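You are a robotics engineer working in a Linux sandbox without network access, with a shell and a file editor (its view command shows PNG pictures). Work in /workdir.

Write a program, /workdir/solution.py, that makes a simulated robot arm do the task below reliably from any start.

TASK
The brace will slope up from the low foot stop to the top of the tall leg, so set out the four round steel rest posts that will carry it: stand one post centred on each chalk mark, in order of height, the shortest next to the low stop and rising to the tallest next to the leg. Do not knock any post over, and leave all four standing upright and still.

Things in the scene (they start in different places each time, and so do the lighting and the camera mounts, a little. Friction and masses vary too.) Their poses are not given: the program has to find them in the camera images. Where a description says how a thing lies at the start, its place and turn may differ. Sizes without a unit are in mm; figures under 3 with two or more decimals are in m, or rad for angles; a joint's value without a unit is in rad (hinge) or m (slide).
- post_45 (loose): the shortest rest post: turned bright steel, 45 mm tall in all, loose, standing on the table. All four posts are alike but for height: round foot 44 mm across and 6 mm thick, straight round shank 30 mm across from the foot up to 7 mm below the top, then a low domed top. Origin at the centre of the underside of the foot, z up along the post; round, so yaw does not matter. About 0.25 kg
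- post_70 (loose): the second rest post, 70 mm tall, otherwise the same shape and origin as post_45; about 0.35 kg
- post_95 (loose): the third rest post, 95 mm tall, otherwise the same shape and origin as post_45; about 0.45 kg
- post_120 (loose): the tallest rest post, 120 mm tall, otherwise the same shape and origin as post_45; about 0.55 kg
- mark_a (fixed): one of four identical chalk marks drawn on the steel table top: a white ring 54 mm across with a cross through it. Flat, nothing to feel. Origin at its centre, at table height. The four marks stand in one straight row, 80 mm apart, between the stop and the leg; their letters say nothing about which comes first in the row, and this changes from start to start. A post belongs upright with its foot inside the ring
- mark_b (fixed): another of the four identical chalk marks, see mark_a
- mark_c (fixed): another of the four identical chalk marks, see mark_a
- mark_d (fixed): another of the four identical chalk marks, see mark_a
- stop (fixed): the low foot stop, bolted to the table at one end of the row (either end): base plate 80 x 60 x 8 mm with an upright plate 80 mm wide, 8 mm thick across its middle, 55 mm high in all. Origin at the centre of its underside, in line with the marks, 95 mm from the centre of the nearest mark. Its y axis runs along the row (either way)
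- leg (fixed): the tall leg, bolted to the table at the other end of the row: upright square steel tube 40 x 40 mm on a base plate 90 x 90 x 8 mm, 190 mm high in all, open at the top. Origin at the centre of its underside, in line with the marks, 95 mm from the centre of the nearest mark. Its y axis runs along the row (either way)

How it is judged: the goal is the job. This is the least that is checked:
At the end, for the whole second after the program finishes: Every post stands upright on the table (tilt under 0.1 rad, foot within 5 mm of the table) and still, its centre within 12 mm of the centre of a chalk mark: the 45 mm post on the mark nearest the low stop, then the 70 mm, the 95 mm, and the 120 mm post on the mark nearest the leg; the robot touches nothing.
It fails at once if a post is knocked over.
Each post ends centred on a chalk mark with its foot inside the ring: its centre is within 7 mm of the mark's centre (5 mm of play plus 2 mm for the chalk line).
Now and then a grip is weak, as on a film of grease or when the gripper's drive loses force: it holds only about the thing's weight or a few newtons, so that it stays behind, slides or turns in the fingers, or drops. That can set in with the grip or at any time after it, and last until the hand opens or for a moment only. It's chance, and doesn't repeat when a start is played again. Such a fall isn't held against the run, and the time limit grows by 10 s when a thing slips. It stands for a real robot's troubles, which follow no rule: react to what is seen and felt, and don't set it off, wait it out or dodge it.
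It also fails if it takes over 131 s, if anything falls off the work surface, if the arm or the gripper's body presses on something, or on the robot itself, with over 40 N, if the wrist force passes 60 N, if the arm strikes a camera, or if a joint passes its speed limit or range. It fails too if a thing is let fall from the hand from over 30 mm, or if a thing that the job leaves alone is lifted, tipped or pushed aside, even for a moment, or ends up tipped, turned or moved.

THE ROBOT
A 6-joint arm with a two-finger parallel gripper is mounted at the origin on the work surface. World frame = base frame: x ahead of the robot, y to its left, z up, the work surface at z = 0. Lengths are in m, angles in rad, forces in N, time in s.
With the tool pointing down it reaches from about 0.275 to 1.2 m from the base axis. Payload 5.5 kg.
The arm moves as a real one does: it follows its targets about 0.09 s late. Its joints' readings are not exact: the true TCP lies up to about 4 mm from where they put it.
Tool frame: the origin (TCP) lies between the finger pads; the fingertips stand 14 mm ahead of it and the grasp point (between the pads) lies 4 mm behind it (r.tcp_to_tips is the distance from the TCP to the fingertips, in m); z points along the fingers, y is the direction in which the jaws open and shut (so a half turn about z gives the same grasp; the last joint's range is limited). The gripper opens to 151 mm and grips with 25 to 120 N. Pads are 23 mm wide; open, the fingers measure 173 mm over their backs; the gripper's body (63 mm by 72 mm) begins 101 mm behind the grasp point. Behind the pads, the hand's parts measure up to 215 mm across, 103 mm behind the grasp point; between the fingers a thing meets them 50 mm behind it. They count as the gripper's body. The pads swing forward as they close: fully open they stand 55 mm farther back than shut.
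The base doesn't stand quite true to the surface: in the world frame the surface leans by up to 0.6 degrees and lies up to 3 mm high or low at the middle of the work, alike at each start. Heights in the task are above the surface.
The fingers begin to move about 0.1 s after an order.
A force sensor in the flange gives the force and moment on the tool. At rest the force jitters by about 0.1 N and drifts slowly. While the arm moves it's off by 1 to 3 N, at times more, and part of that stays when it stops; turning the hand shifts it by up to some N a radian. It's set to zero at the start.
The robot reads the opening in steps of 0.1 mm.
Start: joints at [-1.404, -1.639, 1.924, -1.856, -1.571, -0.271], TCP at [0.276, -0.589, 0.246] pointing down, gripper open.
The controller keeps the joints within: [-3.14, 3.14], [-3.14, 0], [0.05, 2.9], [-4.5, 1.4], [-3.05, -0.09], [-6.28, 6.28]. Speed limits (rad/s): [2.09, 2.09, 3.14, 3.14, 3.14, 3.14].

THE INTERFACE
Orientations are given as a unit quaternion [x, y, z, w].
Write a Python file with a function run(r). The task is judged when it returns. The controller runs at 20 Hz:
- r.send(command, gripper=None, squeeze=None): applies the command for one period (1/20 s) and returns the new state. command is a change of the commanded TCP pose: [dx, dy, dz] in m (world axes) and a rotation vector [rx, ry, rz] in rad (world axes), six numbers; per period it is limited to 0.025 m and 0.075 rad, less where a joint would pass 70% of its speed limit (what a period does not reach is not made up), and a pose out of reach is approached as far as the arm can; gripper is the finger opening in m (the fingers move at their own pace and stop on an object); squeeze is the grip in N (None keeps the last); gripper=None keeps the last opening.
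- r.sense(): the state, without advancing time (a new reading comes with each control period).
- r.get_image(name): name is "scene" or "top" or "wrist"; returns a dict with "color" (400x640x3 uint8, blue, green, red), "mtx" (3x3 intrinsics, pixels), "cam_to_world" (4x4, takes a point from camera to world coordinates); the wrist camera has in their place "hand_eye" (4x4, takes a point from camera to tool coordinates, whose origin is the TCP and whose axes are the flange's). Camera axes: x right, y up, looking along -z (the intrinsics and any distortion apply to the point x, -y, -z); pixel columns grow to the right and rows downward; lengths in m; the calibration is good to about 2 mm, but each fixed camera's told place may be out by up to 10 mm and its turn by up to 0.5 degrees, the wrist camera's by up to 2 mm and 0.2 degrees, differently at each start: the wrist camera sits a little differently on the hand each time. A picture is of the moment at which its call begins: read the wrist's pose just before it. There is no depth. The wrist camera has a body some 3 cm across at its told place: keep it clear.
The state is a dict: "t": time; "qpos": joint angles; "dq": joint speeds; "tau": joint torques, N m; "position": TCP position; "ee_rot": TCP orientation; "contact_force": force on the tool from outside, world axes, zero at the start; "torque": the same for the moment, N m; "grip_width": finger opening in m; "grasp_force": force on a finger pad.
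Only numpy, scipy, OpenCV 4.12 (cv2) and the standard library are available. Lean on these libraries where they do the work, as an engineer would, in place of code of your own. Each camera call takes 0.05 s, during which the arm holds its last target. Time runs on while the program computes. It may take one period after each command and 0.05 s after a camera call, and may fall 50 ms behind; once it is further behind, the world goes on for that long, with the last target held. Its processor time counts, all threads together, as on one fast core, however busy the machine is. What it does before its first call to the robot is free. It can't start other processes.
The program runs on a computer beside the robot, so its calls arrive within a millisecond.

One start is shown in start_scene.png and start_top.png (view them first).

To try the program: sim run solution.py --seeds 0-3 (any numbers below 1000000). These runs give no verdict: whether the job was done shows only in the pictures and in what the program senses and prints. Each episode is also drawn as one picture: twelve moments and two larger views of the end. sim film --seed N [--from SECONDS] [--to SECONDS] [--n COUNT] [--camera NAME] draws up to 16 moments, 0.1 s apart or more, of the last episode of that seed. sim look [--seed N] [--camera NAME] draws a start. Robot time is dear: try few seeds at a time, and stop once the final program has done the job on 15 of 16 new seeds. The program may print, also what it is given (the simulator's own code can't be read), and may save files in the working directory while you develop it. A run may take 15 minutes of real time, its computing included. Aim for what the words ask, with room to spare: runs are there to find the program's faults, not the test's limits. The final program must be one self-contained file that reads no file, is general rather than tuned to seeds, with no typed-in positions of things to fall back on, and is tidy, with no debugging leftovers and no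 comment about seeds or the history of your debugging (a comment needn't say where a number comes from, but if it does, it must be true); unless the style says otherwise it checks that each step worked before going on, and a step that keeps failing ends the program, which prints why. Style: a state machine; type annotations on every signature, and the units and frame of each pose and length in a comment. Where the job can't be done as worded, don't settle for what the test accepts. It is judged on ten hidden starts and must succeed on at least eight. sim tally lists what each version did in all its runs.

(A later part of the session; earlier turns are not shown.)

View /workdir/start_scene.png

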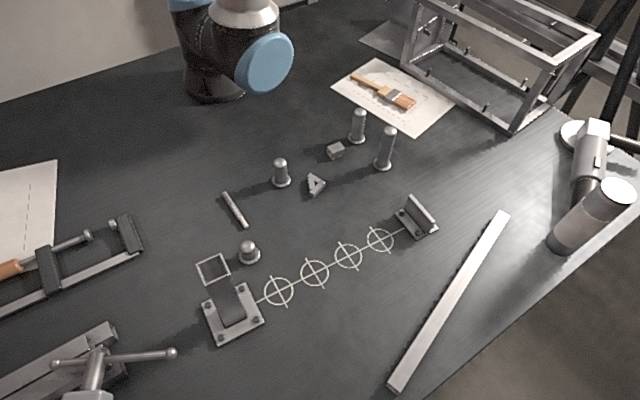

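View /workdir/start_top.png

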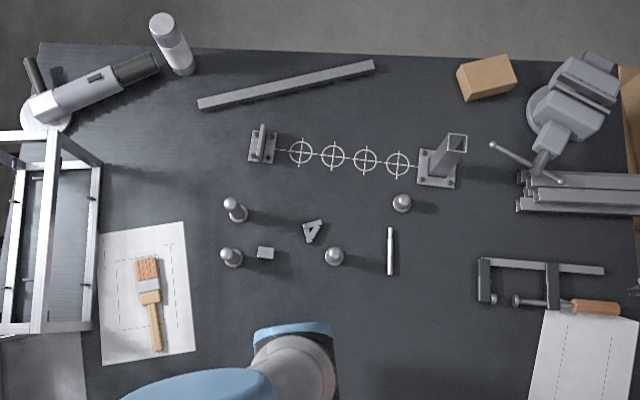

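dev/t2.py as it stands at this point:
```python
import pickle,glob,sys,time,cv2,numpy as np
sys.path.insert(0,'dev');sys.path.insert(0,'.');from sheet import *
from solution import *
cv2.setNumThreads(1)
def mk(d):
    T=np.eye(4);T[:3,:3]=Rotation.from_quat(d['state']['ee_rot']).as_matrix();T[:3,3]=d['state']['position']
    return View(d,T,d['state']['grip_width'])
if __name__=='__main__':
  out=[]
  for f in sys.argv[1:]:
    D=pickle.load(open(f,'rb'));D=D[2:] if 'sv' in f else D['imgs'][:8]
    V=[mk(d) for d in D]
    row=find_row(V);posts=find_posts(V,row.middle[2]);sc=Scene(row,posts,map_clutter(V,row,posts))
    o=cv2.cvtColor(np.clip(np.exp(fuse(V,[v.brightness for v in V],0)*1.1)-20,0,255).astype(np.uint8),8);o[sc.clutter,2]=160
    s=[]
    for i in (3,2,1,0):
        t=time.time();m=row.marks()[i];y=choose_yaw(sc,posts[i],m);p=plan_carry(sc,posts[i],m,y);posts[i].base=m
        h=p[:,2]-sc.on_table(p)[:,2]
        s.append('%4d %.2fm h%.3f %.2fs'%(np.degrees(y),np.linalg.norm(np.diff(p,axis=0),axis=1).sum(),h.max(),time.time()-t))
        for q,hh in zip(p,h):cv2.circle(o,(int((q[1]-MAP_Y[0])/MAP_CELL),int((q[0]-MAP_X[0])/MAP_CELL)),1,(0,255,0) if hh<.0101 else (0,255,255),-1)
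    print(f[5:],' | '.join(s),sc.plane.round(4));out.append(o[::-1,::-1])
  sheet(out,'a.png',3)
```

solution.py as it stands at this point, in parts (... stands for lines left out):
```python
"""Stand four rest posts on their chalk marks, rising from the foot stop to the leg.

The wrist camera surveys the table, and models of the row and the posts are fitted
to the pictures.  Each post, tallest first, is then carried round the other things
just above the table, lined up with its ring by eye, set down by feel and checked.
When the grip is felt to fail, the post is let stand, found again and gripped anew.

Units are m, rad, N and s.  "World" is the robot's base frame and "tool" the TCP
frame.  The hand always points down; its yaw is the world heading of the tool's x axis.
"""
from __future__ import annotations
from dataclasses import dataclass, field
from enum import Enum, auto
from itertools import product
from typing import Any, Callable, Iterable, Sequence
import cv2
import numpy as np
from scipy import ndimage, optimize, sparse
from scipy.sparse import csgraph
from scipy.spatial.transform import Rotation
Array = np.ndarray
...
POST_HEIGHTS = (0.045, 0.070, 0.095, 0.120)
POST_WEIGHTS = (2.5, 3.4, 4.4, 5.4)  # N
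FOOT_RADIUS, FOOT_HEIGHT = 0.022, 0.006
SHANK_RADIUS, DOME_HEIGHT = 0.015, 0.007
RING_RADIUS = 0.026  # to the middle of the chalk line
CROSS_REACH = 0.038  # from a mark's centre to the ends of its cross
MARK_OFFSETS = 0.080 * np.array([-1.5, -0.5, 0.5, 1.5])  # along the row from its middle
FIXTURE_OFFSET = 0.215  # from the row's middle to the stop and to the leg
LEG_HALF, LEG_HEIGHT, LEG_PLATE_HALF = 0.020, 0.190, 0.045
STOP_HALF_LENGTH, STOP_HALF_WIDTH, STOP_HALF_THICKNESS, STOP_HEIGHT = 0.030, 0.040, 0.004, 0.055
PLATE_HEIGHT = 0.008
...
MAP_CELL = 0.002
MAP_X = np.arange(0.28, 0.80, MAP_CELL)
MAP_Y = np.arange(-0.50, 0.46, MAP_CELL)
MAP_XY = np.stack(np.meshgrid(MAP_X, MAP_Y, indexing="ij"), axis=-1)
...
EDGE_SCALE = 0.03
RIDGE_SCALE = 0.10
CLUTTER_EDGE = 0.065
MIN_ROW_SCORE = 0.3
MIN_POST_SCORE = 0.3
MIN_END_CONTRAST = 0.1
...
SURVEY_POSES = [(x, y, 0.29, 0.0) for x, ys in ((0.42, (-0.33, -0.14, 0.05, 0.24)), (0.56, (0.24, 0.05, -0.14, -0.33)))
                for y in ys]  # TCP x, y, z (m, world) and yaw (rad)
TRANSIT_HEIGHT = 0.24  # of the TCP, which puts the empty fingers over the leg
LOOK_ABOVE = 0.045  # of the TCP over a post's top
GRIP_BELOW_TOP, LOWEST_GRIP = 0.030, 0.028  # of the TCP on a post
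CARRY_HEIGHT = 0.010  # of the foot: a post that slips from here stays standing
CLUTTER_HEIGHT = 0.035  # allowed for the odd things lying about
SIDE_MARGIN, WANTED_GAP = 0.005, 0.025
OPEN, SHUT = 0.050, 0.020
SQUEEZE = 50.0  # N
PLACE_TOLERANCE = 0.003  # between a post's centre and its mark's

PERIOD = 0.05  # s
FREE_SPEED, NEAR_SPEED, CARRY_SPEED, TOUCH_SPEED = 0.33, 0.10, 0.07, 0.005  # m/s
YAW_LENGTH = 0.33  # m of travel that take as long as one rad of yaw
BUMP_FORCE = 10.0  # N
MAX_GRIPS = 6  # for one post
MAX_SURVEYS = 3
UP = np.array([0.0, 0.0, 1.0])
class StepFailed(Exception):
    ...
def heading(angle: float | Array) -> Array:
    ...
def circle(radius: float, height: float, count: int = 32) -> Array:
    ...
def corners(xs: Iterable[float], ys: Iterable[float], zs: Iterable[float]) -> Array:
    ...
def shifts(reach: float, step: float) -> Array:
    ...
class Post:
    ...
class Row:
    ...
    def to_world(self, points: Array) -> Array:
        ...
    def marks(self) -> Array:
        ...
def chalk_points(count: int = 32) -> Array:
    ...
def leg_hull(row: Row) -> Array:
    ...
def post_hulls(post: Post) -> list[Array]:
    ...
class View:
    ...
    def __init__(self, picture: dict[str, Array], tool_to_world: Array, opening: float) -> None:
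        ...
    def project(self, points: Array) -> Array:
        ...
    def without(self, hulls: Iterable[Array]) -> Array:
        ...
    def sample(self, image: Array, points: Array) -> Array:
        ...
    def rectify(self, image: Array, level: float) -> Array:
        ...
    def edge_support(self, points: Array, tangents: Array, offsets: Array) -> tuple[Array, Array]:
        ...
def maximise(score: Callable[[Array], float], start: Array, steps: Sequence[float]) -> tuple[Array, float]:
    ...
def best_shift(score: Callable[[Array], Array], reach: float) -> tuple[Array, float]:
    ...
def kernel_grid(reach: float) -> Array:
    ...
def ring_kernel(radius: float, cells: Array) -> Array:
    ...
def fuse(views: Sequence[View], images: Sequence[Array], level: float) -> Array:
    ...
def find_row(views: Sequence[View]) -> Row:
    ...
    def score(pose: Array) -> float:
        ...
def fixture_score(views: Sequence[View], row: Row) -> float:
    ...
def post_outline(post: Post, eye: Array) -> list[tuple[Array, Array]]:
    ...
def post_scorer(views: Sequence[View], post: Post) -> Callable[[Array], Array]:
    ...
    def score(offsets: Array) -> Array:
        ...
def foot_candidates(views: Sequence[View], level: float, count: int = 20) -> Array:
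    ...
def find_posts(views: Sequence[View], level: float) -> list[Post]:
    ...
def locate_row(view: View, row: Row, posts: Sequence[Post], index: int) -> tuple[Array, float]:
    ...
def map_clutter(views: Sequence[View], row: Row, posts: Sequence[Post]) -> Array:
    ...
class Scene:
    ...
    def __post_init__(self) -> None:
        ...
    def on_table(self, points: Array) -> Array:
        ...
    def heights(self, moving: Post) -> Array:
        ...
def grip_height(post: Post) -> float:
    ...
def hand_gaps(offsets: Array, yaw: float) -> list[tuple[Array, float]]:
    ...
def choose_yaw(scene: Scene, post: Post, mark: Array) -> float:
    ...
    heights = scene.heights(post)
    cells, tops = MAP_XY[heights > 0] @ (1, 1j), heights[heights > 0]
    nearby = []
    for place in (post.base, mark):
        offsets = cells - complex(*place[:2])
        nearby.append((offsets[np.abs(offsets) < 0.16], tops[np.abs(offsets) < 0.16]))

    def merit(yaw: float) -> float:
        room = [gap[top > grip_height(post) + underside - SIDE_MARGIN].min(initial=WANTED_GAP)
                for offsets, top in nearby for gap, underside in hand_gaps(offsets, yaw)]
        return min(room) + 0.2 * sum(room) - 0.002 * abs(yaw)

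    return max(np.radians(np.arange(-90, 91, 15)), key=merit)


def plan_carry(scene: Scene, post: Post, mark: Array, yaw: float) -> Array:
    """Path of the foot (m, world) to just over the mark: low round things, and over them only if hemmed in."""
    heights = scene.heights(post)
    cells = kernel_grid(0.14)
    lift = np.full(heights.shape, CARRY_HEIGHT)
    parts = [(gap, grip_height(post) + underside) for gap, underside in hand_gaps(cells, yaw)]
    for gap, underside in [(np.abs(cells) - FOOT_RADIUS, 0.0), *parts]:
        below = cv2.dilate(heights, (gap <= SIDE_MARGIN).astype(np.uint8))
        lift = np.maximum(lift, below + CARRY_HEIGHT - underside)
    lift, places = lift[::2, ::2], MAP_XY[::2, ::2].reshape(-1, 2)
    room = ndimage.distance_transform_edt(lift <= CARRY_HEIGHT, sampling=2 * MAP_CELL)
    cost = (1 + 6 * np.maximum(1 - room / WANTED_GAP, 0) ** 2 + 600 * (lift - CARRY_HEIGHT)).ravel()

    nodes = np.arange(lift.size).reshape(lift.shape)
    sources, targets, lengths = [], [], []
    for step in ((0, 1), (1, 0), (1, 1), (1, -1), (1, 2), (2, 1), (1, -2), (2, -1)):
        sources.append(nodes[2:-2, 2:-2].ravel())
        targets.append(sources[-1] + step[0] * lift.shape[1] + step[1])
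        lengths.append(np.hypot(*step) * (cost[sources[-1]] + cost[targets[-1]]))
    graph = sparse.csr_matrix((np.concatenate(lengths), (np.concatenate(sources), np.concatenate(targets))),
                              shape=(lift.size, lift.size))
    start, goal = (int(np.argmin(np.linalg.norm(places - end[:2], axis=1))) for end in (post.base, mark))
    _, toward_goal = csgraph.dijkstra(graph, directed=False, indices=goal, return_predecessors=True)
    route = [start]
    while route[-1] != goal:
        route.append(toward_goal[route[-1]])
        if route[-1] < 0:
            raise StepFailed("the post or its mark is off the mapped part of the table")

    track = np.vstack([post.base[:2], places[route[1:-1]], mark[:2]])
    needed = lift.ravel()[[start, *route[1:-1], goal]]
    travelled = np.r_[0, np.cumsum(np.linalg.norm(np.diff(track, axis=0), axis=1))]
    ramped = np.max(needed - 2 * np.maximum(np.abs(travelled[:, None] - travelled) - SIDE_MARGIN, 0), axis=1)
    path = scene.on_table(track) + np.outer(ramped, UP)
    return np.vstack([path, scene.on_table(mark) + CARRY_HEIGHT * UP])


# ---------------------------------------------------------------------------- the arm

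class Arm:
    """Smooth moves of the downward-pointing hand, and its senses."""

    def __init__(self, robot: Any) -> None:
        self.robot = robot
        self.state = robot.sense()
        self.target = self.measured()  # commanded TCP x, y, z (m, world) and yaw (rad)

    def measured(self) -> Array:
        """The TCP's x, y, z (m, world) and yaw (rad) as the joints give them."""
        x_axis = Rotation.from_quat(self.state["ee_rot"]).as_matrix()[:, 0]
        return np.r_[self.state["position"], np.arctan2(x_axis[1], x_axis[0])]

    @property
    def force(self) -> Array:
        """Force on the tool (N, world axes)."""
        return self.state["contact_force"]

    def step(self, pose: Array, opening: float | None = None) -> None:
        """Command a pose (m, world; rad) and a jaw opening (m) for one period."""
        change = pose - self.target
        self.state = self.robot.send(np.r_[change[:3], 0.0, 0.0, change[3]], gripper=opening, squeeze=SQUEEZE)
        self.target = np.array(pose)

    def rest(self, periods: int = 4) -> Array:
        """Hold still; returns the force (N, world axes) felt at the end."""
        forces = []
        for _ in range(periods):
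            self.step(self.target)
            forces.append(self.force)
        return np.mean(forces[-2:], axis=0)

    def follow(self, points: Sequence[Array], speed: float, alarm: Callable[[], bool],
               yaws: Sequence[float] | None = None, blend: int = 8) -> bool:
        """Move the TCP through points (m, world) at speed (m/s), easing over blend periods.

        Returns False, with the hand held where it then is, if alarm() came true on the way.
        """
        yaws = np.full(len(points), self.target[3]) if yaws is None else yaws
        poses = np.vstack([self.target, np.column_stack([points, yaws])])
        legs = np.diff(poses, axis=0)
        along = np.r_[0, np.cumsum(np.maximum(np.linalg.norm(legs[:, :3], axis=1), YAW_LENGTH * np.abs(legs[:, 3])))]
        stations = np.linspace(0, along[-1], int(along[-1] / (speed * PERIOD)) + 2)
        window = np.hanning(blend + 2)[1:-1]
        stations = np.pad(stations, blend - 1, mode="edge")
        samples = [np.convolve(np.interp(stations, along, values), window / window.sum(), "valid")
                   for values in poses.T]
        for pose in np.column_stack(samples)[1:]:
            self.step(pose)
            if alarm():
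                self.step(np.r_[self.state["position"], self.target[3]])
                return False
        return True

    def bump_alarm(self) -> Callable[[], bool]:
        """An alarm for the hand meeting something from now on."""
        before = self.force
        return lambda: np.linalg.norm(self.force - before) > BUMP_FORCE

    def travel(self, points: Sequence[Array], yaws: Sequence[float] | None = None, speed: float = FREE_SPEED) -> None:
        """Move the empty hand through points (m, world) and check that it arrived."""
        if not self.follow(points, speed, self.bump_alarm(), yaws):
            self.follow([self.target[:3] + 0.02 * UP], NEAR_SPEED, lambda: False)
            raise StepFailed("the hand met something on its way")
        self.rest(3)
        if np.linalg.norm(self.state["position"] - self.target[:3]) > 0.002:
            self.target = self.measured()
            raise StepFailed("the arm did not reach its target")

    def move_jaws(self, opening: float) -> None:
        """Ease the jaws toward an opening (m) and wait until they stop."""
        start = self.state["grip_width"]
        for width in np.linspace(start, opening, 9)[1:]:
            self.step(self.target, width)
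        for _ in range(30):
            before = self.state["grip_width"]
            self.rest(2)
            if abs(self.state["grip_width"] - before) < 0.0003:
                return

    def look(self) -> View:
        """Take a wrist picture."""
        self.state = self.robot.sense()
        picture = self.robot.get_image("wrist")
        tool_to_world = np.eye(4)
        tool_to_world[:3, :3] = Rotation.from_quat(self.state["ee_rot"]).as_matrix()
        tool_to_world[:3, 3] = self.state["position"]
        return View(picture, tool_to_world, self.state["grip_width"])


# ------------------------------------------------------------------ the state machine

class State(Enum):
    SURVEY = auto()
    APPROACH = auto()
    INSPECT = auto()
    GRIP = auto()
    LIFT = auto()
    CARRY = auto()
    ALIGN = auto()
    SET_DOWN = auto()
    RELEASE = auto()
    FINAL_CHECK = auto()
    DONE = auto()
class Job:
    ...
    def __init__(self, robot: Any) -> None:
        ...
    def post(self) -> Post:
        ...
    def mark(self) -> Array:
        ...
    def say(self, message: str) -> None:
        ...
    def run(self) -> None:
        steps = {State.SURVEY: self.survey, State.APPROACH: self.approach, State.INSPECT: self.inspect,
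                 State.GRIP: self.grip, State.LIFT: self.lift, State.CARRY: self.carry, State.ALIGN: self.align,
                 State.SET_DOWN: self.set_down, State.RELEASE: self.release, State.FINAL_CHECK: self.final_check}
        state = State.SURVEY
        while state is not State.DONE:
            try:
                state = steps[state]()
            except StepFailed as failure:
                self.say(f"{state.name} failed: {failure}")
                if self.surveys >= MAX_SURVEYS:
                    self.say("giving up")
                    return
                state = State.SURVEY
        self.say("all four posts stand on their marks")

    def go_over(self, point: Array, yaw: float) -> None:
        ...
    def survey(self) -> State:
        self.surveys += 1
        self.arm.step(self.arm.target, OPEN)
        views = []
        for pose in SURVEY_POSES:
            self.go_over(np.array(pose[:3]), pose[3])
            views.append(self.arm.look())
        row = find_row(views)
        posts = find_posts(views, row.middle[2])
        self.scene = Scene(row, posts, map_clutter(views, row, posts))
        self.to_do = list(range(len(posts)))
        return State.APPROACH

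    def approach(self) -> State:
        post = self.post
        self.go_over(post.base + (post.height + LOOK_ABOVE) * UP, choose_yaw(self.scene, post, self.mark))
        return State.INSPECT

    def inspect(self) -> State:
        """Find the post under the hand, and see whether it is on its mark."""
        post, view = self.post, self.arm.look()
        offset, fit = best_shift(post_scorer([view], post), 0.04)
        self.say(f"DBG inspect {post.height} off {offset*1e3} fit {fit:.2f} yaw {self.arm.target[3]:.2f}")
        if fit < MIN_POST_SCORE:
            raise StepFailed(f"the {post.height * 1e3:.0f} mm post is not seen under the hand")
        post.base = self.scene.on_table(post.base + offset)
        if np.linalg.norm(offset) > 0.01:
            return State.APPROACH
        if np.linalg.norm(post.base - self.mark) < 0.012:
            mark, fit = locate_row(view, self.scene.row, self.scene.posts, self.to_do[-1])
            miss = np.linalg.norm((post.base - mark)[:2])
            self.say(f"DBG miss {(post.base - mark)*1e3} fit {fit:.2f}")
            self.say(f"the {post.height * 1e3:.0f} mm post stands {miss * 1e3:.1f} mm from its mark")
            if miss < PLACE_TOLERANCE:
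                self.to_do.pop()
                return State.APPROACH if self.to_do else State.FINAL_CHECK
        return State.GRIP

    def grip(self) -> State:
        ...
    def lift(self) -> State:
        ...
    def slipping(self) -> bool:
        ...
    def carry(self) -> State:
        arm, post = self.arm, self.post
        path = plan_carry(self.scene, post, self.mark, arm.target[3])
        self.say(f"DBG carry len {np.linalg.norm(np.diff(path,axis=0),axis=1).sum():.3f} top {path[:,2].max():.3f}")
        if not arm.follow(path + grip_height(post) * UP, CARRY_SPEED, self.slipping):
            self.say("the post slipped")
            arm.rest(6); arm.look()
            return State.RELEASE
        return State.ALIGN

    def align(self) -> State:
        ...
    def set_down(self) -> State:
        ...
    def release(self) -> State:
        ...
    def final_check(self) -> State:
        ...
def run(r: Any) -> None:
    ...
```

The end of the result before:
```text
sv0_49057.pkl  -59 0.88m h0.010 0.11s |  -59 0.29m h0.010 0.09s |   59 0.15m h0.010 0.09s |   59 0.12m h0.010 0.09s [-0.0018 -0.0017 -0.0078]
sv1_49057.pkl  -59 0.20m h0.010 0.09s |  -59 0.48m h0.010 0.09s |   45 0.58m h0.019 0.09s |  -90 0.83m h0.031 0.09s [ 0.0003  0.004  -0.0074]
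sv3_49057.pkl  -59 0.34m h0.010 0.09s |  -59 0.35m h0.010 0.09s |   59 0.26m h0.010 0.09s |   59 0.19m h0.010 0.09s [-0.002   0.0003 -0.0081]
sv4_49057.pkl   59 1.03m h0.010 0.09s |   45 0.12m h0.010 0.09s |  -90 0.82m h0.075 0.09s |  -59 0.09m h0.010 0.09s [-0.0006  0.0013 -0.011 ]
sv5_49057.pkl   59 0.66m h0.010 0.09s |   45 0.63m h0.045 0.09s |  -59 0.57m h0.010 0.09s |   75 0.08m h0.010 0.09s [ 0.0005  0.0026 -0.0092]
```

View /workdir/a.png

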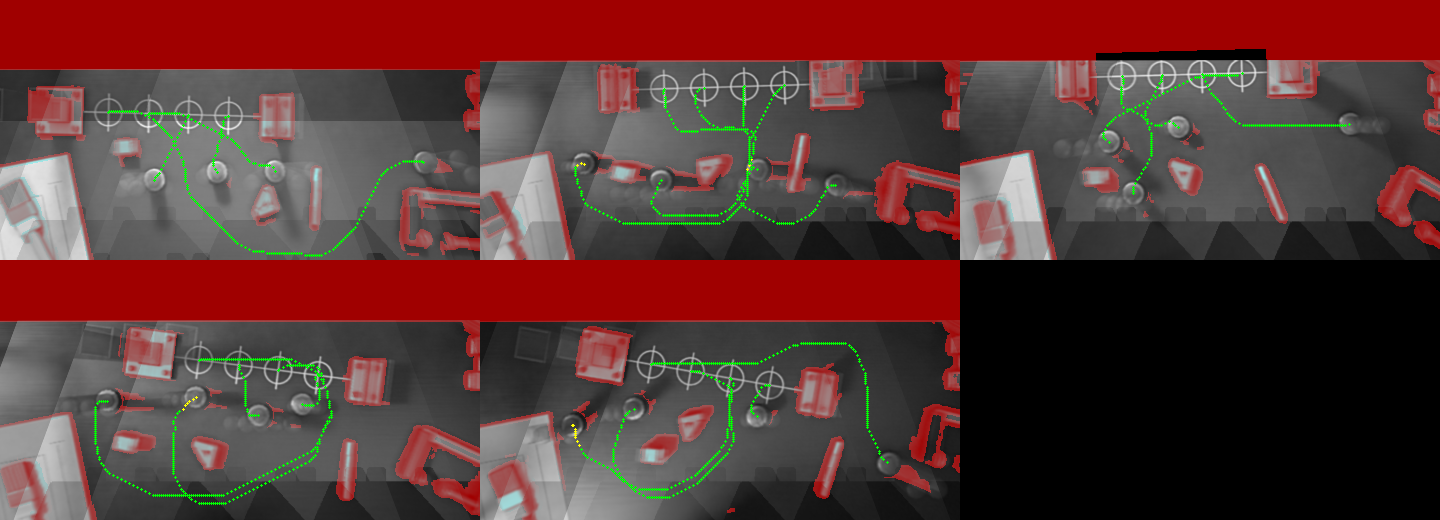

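```bash
cd /workdir; python3 - <<'E'
s=open('dev/part2.py').read()
a=s.index('    def merit(yaw');b=s.index('def plan_carry')
s=s[:a]+'''    def crowding(yaw: float) -> float:
        total = 0.01 * abs(yaw)
        for offsets, top in nearby:
            weight = np.where(top > CLUTTER_HEIGHT + 0.001, 10.0, 1.0)  # clutter may be a mere shadow
            for gap, underside in hand_gaps(offsets, yaw):
                in_reach = top > grip_height(post) + underside - SIDE_MARGIN
                total += np.max(weight * in_reach * np.maximum(1 - gap / WANTED_GAP, 0) ** 2, initial=0.0)
        return total

    return min(np.radians(np.arange(-90, 91, 15)), key=crowding)


'''+s[b:]
s=s.replace('''yaw: float) -> Array:
    """Path of the foot (m, world) to just over the mark: low round things, and over them only if hemmed in."""''','''yaw: float) -> tuple[Array, float]:
    """The foot's path (m, world) to just over the mark (m, world) at a yaw (rad), and the path's cost.

    The path keeps low and goes round things; it rises over them only where it is hemmed in.
    """''')
s=s.replace("(lift - CARRY_HEIGHT)).ravel()\n","(lift - CARRY_HEIGHT)).ravel()\n    cost[np.linalg.norm(places, axis=1) < INNER_REACH] += 1000\n")
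s=s.replace("    _, toward_goal","    costs, toward_goal").replace("CARRY_HEIGHT * UP])\n\n\n# ---","CARRY_HEIGHT * UP]), costs[start]\n\n\n# ---")
s=s.replace("path = plan_carry(","path, _ = plan_carry(")
s=s.replace("    APPROACH = auto()","    CHOOSE = auto()\n    APPROACH = auto()")
s=s.replace("State.SURVEY: self.survey, ","State.SURVEY: self.survey, State.CHOOSE: self.choose,\n                 ")
s=s.replace('''        self.to_do = list(range(len(posts)))
        return State.APPROACH
''','''        self.to_do = list(range(len(posts)))
        return State.CHOOSE

    def choose(self) -> State:
        """Take next the post with the easiest way to its mark."""
        def cost(index: int) -> float:
            post, mark = self.scene.posts[index], self.scene.row.marks()[index]
            return plan_carry(self.scene, post, mark, choose_yaw(self.scene, post, mark))[1]

        self.to_do.sort(key=cost, reverse=True)
        return State.APPROACH if self.to_do else State.FINAL_CHECK
''')
s=s.replace('''                self.to_do.pop()
                return State.APPROACH if self.to_do else State.FINAL_CHECK''','''                self.to_do.pop()
                return State.CHOOSE''')
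open('dev/part2.py','w').write(s)
s=open('dev/part1.py').read()
s=s.replace("OPEN, SHUT = 0.050, 0.020","INNER_REACH = 0.33  # no post is carried nearer to the base axis\nOPEN, SHUT = 0.048, 0.020")
s=s.replace("Each post, tallest first, is","Each post is")
open('dev/part1.py','w').write(s)
s=open('dev/t2.py').read()
s=s.replace("    for i in (3,2,1,0):\n","    td=[0,1,2,3]\n    while td:\n        td.sort(key=lambda i:-plan_carry(sc,posts[i],row.marks()[i],choose_yaw(sc,posts[i],row.marks()[i]))[1]);i=td.pop()\n").replace("p=plan_carry(sc,posts[i],m,y)","p,_=plan_carry(sc,posts[i],m,y)").replace("'%4d %.2fm h%.3f %.2fs'%(","'%d %4d %.2fm h%.3f %.2fs'%(i,")
open('dev/t2.py','w').write(s)
E
cat dev/part1.py dev/part2.py > solution.py; cat solution.py dev/wrap.py > dev/logged.py;python3 dev/t2.py data/sv[01345]*; sim run dev/logged.py --seeds 2-3
```

```text
sv0_49057.pkl 0   75 0.12m h0.010 0.09s | 1    0 0.16m h0.010 0.08s | 2    0 0.30m h0.010 0.09s | 3  -59 0.85m h0.010 0.09s [-0.0018 -0.0017 -0.0078]
sv1_49057.pkl 3  -59 0.20m h0.010 0.08s | 2  -59 0.48m h0.010 0.08s | 1   59 0.56m h0.010 0.08s | 0  -90 0.82m h0.031 0.08s [ 0.0003  0.004  -0.0074]
sv3_49057.pkl 2    0 0.33m h0.010 0.08s | 0  -90 0.17m h0.031 0.08s | 1   75 0.25m h0.010 0.08s | 3  -59 0.37m h0.010 0.08s [-0.002   0.0003 -0.0081]
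sv4_49057.pkl 0   75 0.07m h0.010 0.08s | 2    0 0.12m h0.010 0.08s | 1  -90 0.72m h0.010 0.08s | 3   59 0.53m h0.010 0.08s [-0.0006  0.0013 -0.011 ]
sv5_49057.pkl 0   75 0.10m h0.010 0.08s | 1  -59 0.58m h0.010 0.08s | 3   59 0.66m h0.010 0.08s | 2   45 1.36m h0.045 0.08s [ 0.0005  0.0026 -0.0092]
seed 2: ran (97.45 s, 1.55 s of it while the program computed)
  peaks (forces smoothed over 0.04 s; joint_speed as a share of its limit): {'wrist_N': 9.12, 'joint_speed': 0.37}
  printed:
      13.1 s  DBG inspect 0.045 off [0.  3.2 0. ] fit 0.52 yaw -1.31
      15.1 s  DBG grip 0.027429999999999996 50.09211838513828 [-0.3   0.6   6.78]
      15.8 s  DBG lift [-0.15  0.07 -2.9 ]
      15.8 s  DBG carry len 0.068 top 0.011
      17.4 s  DBG align post [-2.2 -3.6  0. ] 0.41 mark [1.   2.8  0.12] 0.72
      19.0 s  DBG down False 0.7 [-0.7   1.11  7.51]
      20.6 s  DBG inspect 0.045 off [ 0.2 -1.8  0. ] fit 0.39 yaw -1.31
      20.6 s  DBG miss [ 3.    2.   -0.18] fit 0.93
      20.6 s  the 45 mm post stands 3.6 mm from its mark
      22.5 s  DBG grip 0.027429999999999996 50.34781520455681 [-0.44  0.6   6.02]
      23.2 s  DBG lift [-0.21  0.34 -2.99]
      23.2 s  DBG carry len 0.006 top 0.011
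      23.9 s  DBG align post [ 2.2 -7.   0. ] 0.48 mark [0.4  3.6  0.12] 0.80
      25.6 s  DBG down False 0.5 [-0.62  0.52  5.36]
      27.1 s  DBG inspect 0.045 off [-2.2  1.8  0. ] fit 0.45 yaw -1.31
      29.0 s  DBG grip 0.027429999999999996 50.27459159307857 [-0.24  0.52  6.42]
      29.8 s  DBG lift [-0.38 -0.05 -3.1 ]
      29.8 s  DBG carry len 0.013 top 0.011
      30.6 s  DBG align post [-0.8 -1.2  0. ] 0.42 mark [0.   2.4  0.12] 0.81
      32.1 s  DBG down False 0.5 [-0.54  0.72  5.61]
      33.7 s  DBG inspect 0.045 off [-1.2 -3.   0. ] fit 0.45 yaw -1.31
      33.7 s  DBG miss [-1.55 -1.11 -0.13] fit 0.72
      33.7 s  the 45 mm post stands 1.9 mm from its mark
      36.6 s  DBG inspect 0.095 off [-0.2  0.6  0. ] fit 0.49 yaw 0.00
      38.6 s  DBG grip 0.028079999999999997 49.85647606663406 [-0.29  0.73  5.52]
      39.3 s  DBG lift [-0.04  0.08 -6.01]
      39.3 s  DBG carry len 0.138 top 0.010
      41.9 s  DBG align post [-0.2 -1.   0. ] 0.46 mark [ 0.4   1.8  -0.25] 0.90
      43.3 s  DBG down False 1.2 [-1.15  0.68  7.05]
      44.9 s  DBG inspect 0.095 off [-1.2 -1.2  0. ] fit 0.44 yaw 0.00
      44.9 s  DBG miss [-1.01  0.27  0.23] fit 0.93
      44.9 s  the 95 mm post stands 1.0 mm from its mark
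      47.3 s  DBG inspect 0.12 off [ 1.4 -1.4  0. ] fit 0.55 yaw 1.05
      49.3 s  DBG grip 0.028079999999999997 50.063103307038546 [-0.73  0.35  3.91]
      50.0 s  DBG lift [-0.17  0.24 -5.55]
      50.0 s  DBG carry len 0.504 top 0.008
      57.9 s  DBG align post [ 0.2 -0.4  0. ] 0.37 mark [ 2.    1.8  -0.43] 0.96
      59.6 s  DBG down False -0.1 [-1.03  0.66  9.3 ]
      61.2 s  DBG inspect 0.12 off [1.2 0.2 0. ] fit 0.34 yaw 1.05
      61.2 s  DBG miss [1.75 1.22 0.39] fit 0.98
      61.2 s  the 120 mm post stands 2.1 mm from its mark
      62.8 s  DBG inspect 0.07 off [ 1.4 -0.4  0. ] fit 0.43 yaw 0.79
      64.8 s  DBG grip 0.028079999999999997 49.60207739844918 [-0.73  0.28  5.92]
      65.5 s  DBG lift [ 0.01 -0.06 -4.18]
      65.5 s  DBG carry len 0.647 top 0.017
      72.2 s  the post slipped
      74.1 s  DBG inspect 0.07 off [ 1.2 -0.6  0. ] fit 0.40 yaw 0.79
      76.0 s  DBG grip 0.028079999999999997 49.58411794155836 [-0.36  0.15  5.36]
      76.8 s  DBG lift [ 0.24  0.18 -1.27]
      76.8 s  the post stayed behind
      78.4 s  DBG inspect 0.07 off [ 0.2 -0.2  0. ] fit 0.41 yaw 0.79
      80.3 s  DBG grip 0.028079999999999997 49.57032395526767 [-0.32  0.48  5.15]
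      81.1 s  DBG lift [-0.14 -0.01 -4.13]
      81.1 s  DBG carry len 0.212 top 0.010
      84.8 s  DBG align post [1. 0. 0.] 0.44 mark [ 2.2   0.8  -0.06] 0.94
      86.2 s  DBG down False 1.0 [-0.95  0.2   6.81]
      87.8 s  DBG inspect 0.07 off [-1.2  3.6  0. ] fit 0.33 yaw 0.79
      87.8 s  DBG miss [-2.52  4.26  0.02] fit 0.95
      87.8 s  the 70 mm post stands 4.9 mm from its mark
      89.8 s  DBG grip 0.028079999999999997 49.65569760650396 [-0.72  0.31  5.64]
      90.5 s  DBG lift [ 0.09 -0.01 -3.99]
      90.5 s  DBG carry len 0.004 top 0.010
      91.2 s  DBG align post [-0.4 -1.4  0. ] 0.38 mark [ 2.2   0.8  -0.06] 0.94
      92.8 s  DBG down False 0.5 [-0.16  0.54  6.68]
      94.3 s  DBG inspect 0.07 off [-1.2 -2.8  0. ] fit 0.32 yaw 0.79
      94.3 s  DBG miss [-0.94 -1.13  0.06] fit 0.90
      94.3 s  the 70 mm post stands 1.5 mm from its mark
      96.1 s  all four posts stand on their marks
    log 3893_1853
seed 3: ran (111.28 s, 1.63 s of it while the program computed)
  peaks (forces smoothed over 0.04 s; joint_speed as a share of its limit): {'wrist_N': 10.32, 'joint_speed': 0.4}
  printed:
      12.6 s  DBG inspect 0.12 off [-0.6  0.   0. ] fit 0.47 yaw -1.05
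      14.6 s  DBG grip 0.028079999999999997 49.35777531936765 [-0.85  2.31  6.87]
      15.3 s  DBG lift [ 0.15 -0.36 -6.25]
      15.3 s  DBG carry len 0.197 top 0.011
      18.8 s  DBG align post [-1.  0.  0.] 0.46 mark [ 0.8   0.   -0.08] 0.96
      20.3 s  DBG down False 0.5 [-1.61  1.28  9.67]
      21.9 s  DBG inspect 0.12 off [-0.8 -0.6  0. ] fit 0.45 yaw -1.05
      21.9 s  DBG miss [ 0.6  -0.49  0.09] fit 0.95
      21.9 s  the 120 mm post stands 0.8 mm from its mark
      24.3 s  DBG inspect 0.095 off [-0.8  0.   0. ] fit 0.51 yaw -1.05
      26.3 s  DBG grip 0.028079999999999997 49.308193903416395 [-0.96  0.9   7.01]
      27.0 s  DBG lift [ 0.25 -0.29 -5.81]
      27.0 s  DBG carry len 0.506 top 0.044
      35.1 s  DBG align post [ 0.  -2.6  0. ] 0.42 mark [ 0.6   0.4  -0.03] 0.91
      36.6 s  DBG down False 0.3 [-0.75  0.5   7.45]
      38.2 s  DBG inspect 0.095 off [-1.2 -0.4  0. ] fit 0.44 yaw -1.05
      38.2 s  DBG miss [-1.54  2.35  0.02] fit 0.93
      38.2 s  the 95 mm post stands 2.8 mm from its mark
      41.8 s  DBG inspect 0.07 off [ 1.2 -0.6  0. ] fit 0.45 yaw 1.05
      43.8 s  DBG grip 0.028079999999999997 49.49170773848891 [-1.17  0.91  6.19]
      44.5 s  DBG lift [ 0.04 -0.13 -4.6 ]
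      44.5 s  DBG carry len 0.582 top 0.011
      53.5 s  DBG align post [-0.8  0.2  0. ] 0.40 mark [1.4  1.4  0.02] 0.93
      54.9 s  DBG down False 1.1 [-1.16  0.38  6.27]
      56.5 s  DBG inspect 0.07 off [3.  3.4 0. ] fit 0.36 yaw 1.05
      56.5 s  DBG miss [ 3.66  3.49 -0.04] fit 0.95
      56.5 s  the 70 mm post stands 5.1 mm from its mark
      58.4 s  DBG grip 0.028079999999999997 49.59923369809985 [-1.59  0.4   5.64]
      59.2 s  DBG lift [-0.07  0.21 -4.62]
      59.2 s  DBG carry len 0.007 top 0.010
      59.9 s  DBG align post [-2.6 -3.8  0. ] 0.38 mark [1.4  1.4  0.02] 0.93
      61.5 s  DBG down False 0.5 [-0.82  0.64  7.98]
      63.1 s  DBG inspect 0.07 off [-6.2 -2.4  0. ] fit 0.33 yaw 1.05
      63.1 s  DBG miss [-3.82  1.66 -0.03] fit 0.93
      63.1 s  the 70 mm post stands 4.2 mm from its mark
      65.1 s  DBG grip 0.028079999999999997 49.55312881618738 [-1.63  0.49  7.45]
      65.9 s  DBG lift [ 0.26  0.07 -4.42]
      65.9 s  DBG carry len 0.004 top 0.010
      66.6 s  DBG align post [-0.8  0.6  0. ] 0.39 mark [1.4  1.4  0.02] 0.93
      68.1 s  DBG down False 0.6 [-1.36  0.52  6.47]
      69.7 s  DBG inspect 0.07 off [4.  5.2 0. ] fit 0.34 yaw 1.05
      69.7 s  DBG miss [ 4.71  4.88 -0.05] fit 0.94
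      69.7 s  the 70 mm post stands 6.8 mm from its mark
      71.7 s  DBG grip 0.028079999999999997 49.606079924851656 [-1.19  0.37  5.76]
      72.4 s  DBG lift [-0.16 -0.14 -4.49]
      72.4 s  DBG carry len 0.008 top 0.010
      73.2 s  DBG align post [-3.  -5.4  0. ] 0.39 mark [1.4  1.4  0.02] 0.93
      74.8 s  DBG down False 0.5 [-0.98  0.08  7.2 ]
      76.4 s  DBG inspect 0.07 off [-6.2 -4.6  0. ] fit 0.32 yaw 1.05
      76.4 s  DBG miss [-3.43  1.07 -0.03] fit 0.93
      76.4 s  the 70 mm post stands 3.6 mm from its mark
      78.4 s  DBG grip 0.028079999999999997 49.52538155950606 [-1.04  0.34  7.05]
      79.1 s  DBG lift [-0.08  0.11 -4.54]
      79.1 s  DBG carry len 0.003 top 0.010
      79.8 s  DBG align post [-0.6  0.8  0. ] 0.38 mark [1.4  1.4  0.02] 0.93
      81.3 s  DBG down False 0.6 [-0.99 -0.01  6.79]
      82.9 s  DBG inspect 0.07 off [5.4 5.8 0. ] fit 0.34 yaw 1.05
      82.9 s  DBG miss [ 5.91  5.28 -0.06] fit 0.93
      82.9 s  the 70 mm post stands 7.9 mm from its mark
      84.9 s  DBG grip 0.028079999999999997 49.61550151929259 [-1.28  0.32  5.43]
      85.6 s  DBG lift [-0.1  -0.1  -4.62]
      85.6 s  DBG carry len 0.010 top 0.010
      86.4 s  DBG align post [-2.2 -5.8  0. ] 0.37 mark [1.4  1.4  0.02] 0.93
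      88.0 s  DBG down False 0.5 [-1.07  0.41  7.17]
      89.6 s  DBG inspect 0.07 off [-4.8 -6.4  0. ] fit 0.33 yaw 1.05
      89.6 s  DBG miss [-2.84 -0.33 -0.02] fit 0.94
      89.6 s  the 70 mm post stands 2.9 mm from its mark
      93.7 s  DBG inspect 0.045 off [ 0.4 -0.2  0. ] fit 0.48 yaw -1.57
      95.6 s  DBG grip 0.027429999999999996 49.89921181632553 [-1.37 -0.09  7.88]
      96.4 s  DBG lift [ 0.18 -0.09 -2.78]
      96.4 s  DBG carry len 0.507 top 0.009
     104.2 s  DBG align post [-1.  -1.4  0. ] 0.42 mark [0.4  0.8  0.07] 0.90
     105.8 s  DBG down False 0.5 [-0.9   0.12  4.8 ]
     107.3 s  DBG inspect 0.045 off [-0.2 -3.   0. ] fit 0.45 yaw -1.57
     107.3 s  DBG miss [ 0.78 -1.76 -0.06] fit 0.83
     107.3 s  the 45 mm post stands 1.9 mm from its mark
     109.9 s  all four posts stand on their marks
    log b1ce_2127
seed 2 drawn, picture: /workdir/pics/film_9_2.png
seed 3 drawn, picture: /workdir/pics/film_9_3.png
2 run
```

```bash
cd /workdir; python3 -c "import matplotlib" ; cat > dev/t3.py <<'E'
from t2 import *
L=pickle.load(open(sys.argv[1],'rb'))
I=[]
for d in L['imgs'][8:]:
    im=cv2.resize(d['color'][125:285,265:415],None,fx=2,fy=2,interpolation=2);cv2.putText(im,'%.1f'%d['state']['t'],(5,15),0,.5,(0,255,255));I.append(im)
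sheet(I[:24],'a.png',6)
E
cat > dev/tr.py <<'E'
import pickle,sys,numpy as np,cv2
def plot(f,t0,t1):
    S=pickle.load(open(f,'rb'))['states'];S=[s for s in S if t0<=s['t']<=t1]
    im=np.full((400,1800,3),255,np.uint8);t=np.array([s['t'] for s in S]);X=(t-t0)/(t1-t0)*1800
    for k in range(-10,11,2):cv2.line(im,(0,200-k*20),(1800,200-k*20),(220,)*3);cv2.putText(im,str(k),(0,200-k*20),0,.4,(0,0,0))
    for k in range(int(t0),int(t1)+1,2):cv2.putText(im,str(k),(int((k-t0)/(t1-t0)*1800),395),0,.4,(0,0,0))
    F=np.array([s['contact_force'] for s in S])
    for y,c in ((F[:,0],(0,0,255)),(F[:,1],(0,160,0)),(F[:,2],(255,0,0)),([s['grasp_force']/6 for s in S],(0,0,0)),([s['position'][2]*40-10 for s in S],(200,0,200))):
        cv2.polylines(im,[np.c_[X,200-20*np.array(y)].astype(np.int32)],False,c)
    return im
if __name__=='__main__':
    a=sys.argv[1:];cv2.imwrite('b.png',np.vstack([plot(a[i],float(a[i+1]),float(a[i+2])) for i in range(0,len(a),3)]))
E
python3 dev/t3.py data/run_3893*; python3 dev/tr.py data/run_3893* 45 88 data/run_b1ce* 12 56 data/run_b1ce* 90 110
python3 - <<'E'
import pickle,glob,numpy as np
np.set_printoptions(precision=2,suppress=True)
for s in pickle.load(open(glob.glob('data/run_3893*')[0],'rb'))['states']:
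    if 71.7<s['t']<73 or 75.9<s['t']<76.9:print('%.2f'%s['t'],s['position']*1e3,s['contact_force'],s['torque'],'%.1f %.1f'%(s['grasp_force'],s['grip_width']*1e3))
E
```

View /workdir/a.png

View /workdir/b.png

```text
71.75 [385.8  -46.87  50.01] [-1.33  2.59 -2.34] [-0.03 -0.01  0.  ] 50.2 27.9
71.80 [388.92 -48.43  50.01] [-1.49  2.63 -3.02] [-0.03 -0.02  0.01] 50.2 27.9
71.85 [392.04 -49.99  50.  ] [-1.48  2.77 -3.01] [-0.03 -0.02  0.01] 50.2 27.9
71.90 [395.16 -51.55  50.  ] [-1.48  3.29 -2.87] [-0.03 -0.02 -0.  ] 50.2 27.9
71.95 [398.29 -53.11  50.01] [-1.31  3.3  -2.76] [-0.03 -0.01  0.  ] 50.2 27.9
72.00 [401.41 -54.65  50.  ] [-1.66  2.94 -3.63] [-0.05 -0.02  0.  ] 50.2 27.9
72.05 [404.56 -56.1   50.  ] [-1.6   1.62 -2.59] [-0.07 -0.01  0.01] 50.2 27.9
72.10 [407.75 -57.39  50.  ] [-1.37  1.6  -3.01] [-0.08 -0.01 -0.  ] 50.2 27.9
72.15 [411.   -58.41  49.99] [-1.44  1.83 -1.28] [-0.09 -0.02  0.  ] 50.2 27.9
72.20 [413.8  -59.11  50.05] [ 2.52  0.58 -2.44] [-0.26 -0.86  0.  ] 50.3 27.9
72.25 [413.12 -59.06  50.13] [-0.72  1.63 -1.69] [-0.06 -0.09  0.  ] 50.3 27.9
72.30 [411.54 -58.49  49.8 ] [-1.68  1.96 -2.26] [0.04 0.17 0.02] 50.3 27.9
72.35 [410.95 -58.29  49.71] [-0.97  1.96 -2.59] [-0.01  0.06  0.02] 50.3 27.9
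72.40 [410.78 -58.25  49.72] [-0.8   2.33 -2.69] [-0.02  0.01  0.02] 50.3 27.9
72.45 [410.75 -58.26  49.75] [-0.77  2.28 -2.79] [-0.04 -0.01  0.01] 50.3 27.9
72.50 [410.75 -58.26  49.77] [-0.67  2.28 -2.81] [-0.03 -0.01  0.01] 50.3 27.9
72.60 [410.76 -58.27  49.77] [-0.62  2.3  -2.78] [-0.04 -0.01  0.01] 50.3 27.9
72.65 [410.76 -58.27  49.77] [-0.7   2.36 -2.96] [-0.04 -0.01  0.01] 50.3 27.9
72.70 [410.8  -58.29  49.81] [-0.77  2.09  0.27] [-0.02 -0.01  0.02] 0.0 30.3
72.75 [410.89 -58.32  49.91] [-1.53  1.67 -0.01] [-0.1   0.1   0.01] 0.0 32.9
72.80 [410.96 -58.39  49.97] [-1.15  1.87  0.18] [-0.03 -0.02  0.01] 0.0 35.4
72.85 [410.98 -58.41  49.99] [-0.98  2.09 -0.01] [-0.03 -0.03  0.01] 0.0 37.8
72.90 [410.99 -58.41  49.99] [-0.98  2.12  0.16] [-0.02 -0.01  0.01] 0.0 40.4
72.95 [410.99 -58.41  49.99] [-0.94  2.13 -0.02] [-0.01 -0.02  0.01] 0.0 42.9
75.95 [412.55 -59.24  40.53] [-1.62  2.    4.98] [0.13 0.11 0.  ] 42.4 28.3
76.00 [412.58 -59.25  40.57] [-1.72  2.26  6.  ] [0.09 0.05 0.  ] 49.6 28.1
76.05 [412.58 -59.25  40.56] [-1.69  2.06  5.8 ] [0.08 0.05 0.01] 49.6 28.1
76.10 [412.58 -59.25  40.57] [-1.39  2.11  5.36] [ 0.05 -0.03  0.01] 49.6 28.1
76.15 [412.54 -59.23  40.58] [-0.4   1.3   1.78] [-0.25 -0.36  0.01] 49.9 27.9
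76.20 [412.24 -59.06  40.61] [-1.34  2.   -1.73] [-0.11 -0.1   0.  ] 16.2 29.2
76.25 [412.1  -58.96  41.11] [-0.52  1.76 -0.61] [-0.16 -0.16  0.01] 7.9 29.6
76.30 [412.08 -58.96  42.27] [-0.84  1.6  -0.68] [-0.15 -0.15  0.01] 7.0 29.6
76.35 [412.09 -58.96  43.91] [-0.91  2.35 -1.04] [-0.08 -0.08  0.01] 6.8 29.6
76.40 [412.11 -58.97  45.78] [-0.46  2.41 -0.39] [0.   0.   0.01] 6.5 29.6
76.45 [412.14 -58.98  47.53] [-1.13  2.41 -0.56] [0.09 0.09 0.01] 6.2 29.6
76.50 [412.19 -59.    48.85] [-1.66  2.03 -0.51] [0.07 0.07 0.01] 6.0 29.6
76.55 [412.21 -59.01  49.66] [-1.55  2.3  -0.53] [0.07 0.08 0.01] 5.8 29.6
76.60 [412.21 -59.01  50.02] [-1.3   2.01 -0.54] [0.07 0.05 0.01] 5.8 29.6
76.65 [412.22 -59.02  50.16] [-1.22  2.12 -0.86] [0.01 0.   0.01] 5.8 29.6
76.70 [412.19 -59.01  50.18] [-1.02  2.08 -1.09] [-0.02 -0.07  0.01] 5.8 29.6
76.75 [412.18 -59.    50.18] [-0.96  2.05 -0.96] [-0.   -0.06  0.01] 6.1 29.6
76.80 [412.19 -59.01  50.19] [-1.24  2.14 -0.7 ] [ 0.   -0.05  0.01] 6.7 29.6
Traceback (most recent call last):
  File "<string>", line 1, in <module>
    import matplotlib
ModuleNotFoundError: No module named 'matplotlib'
```

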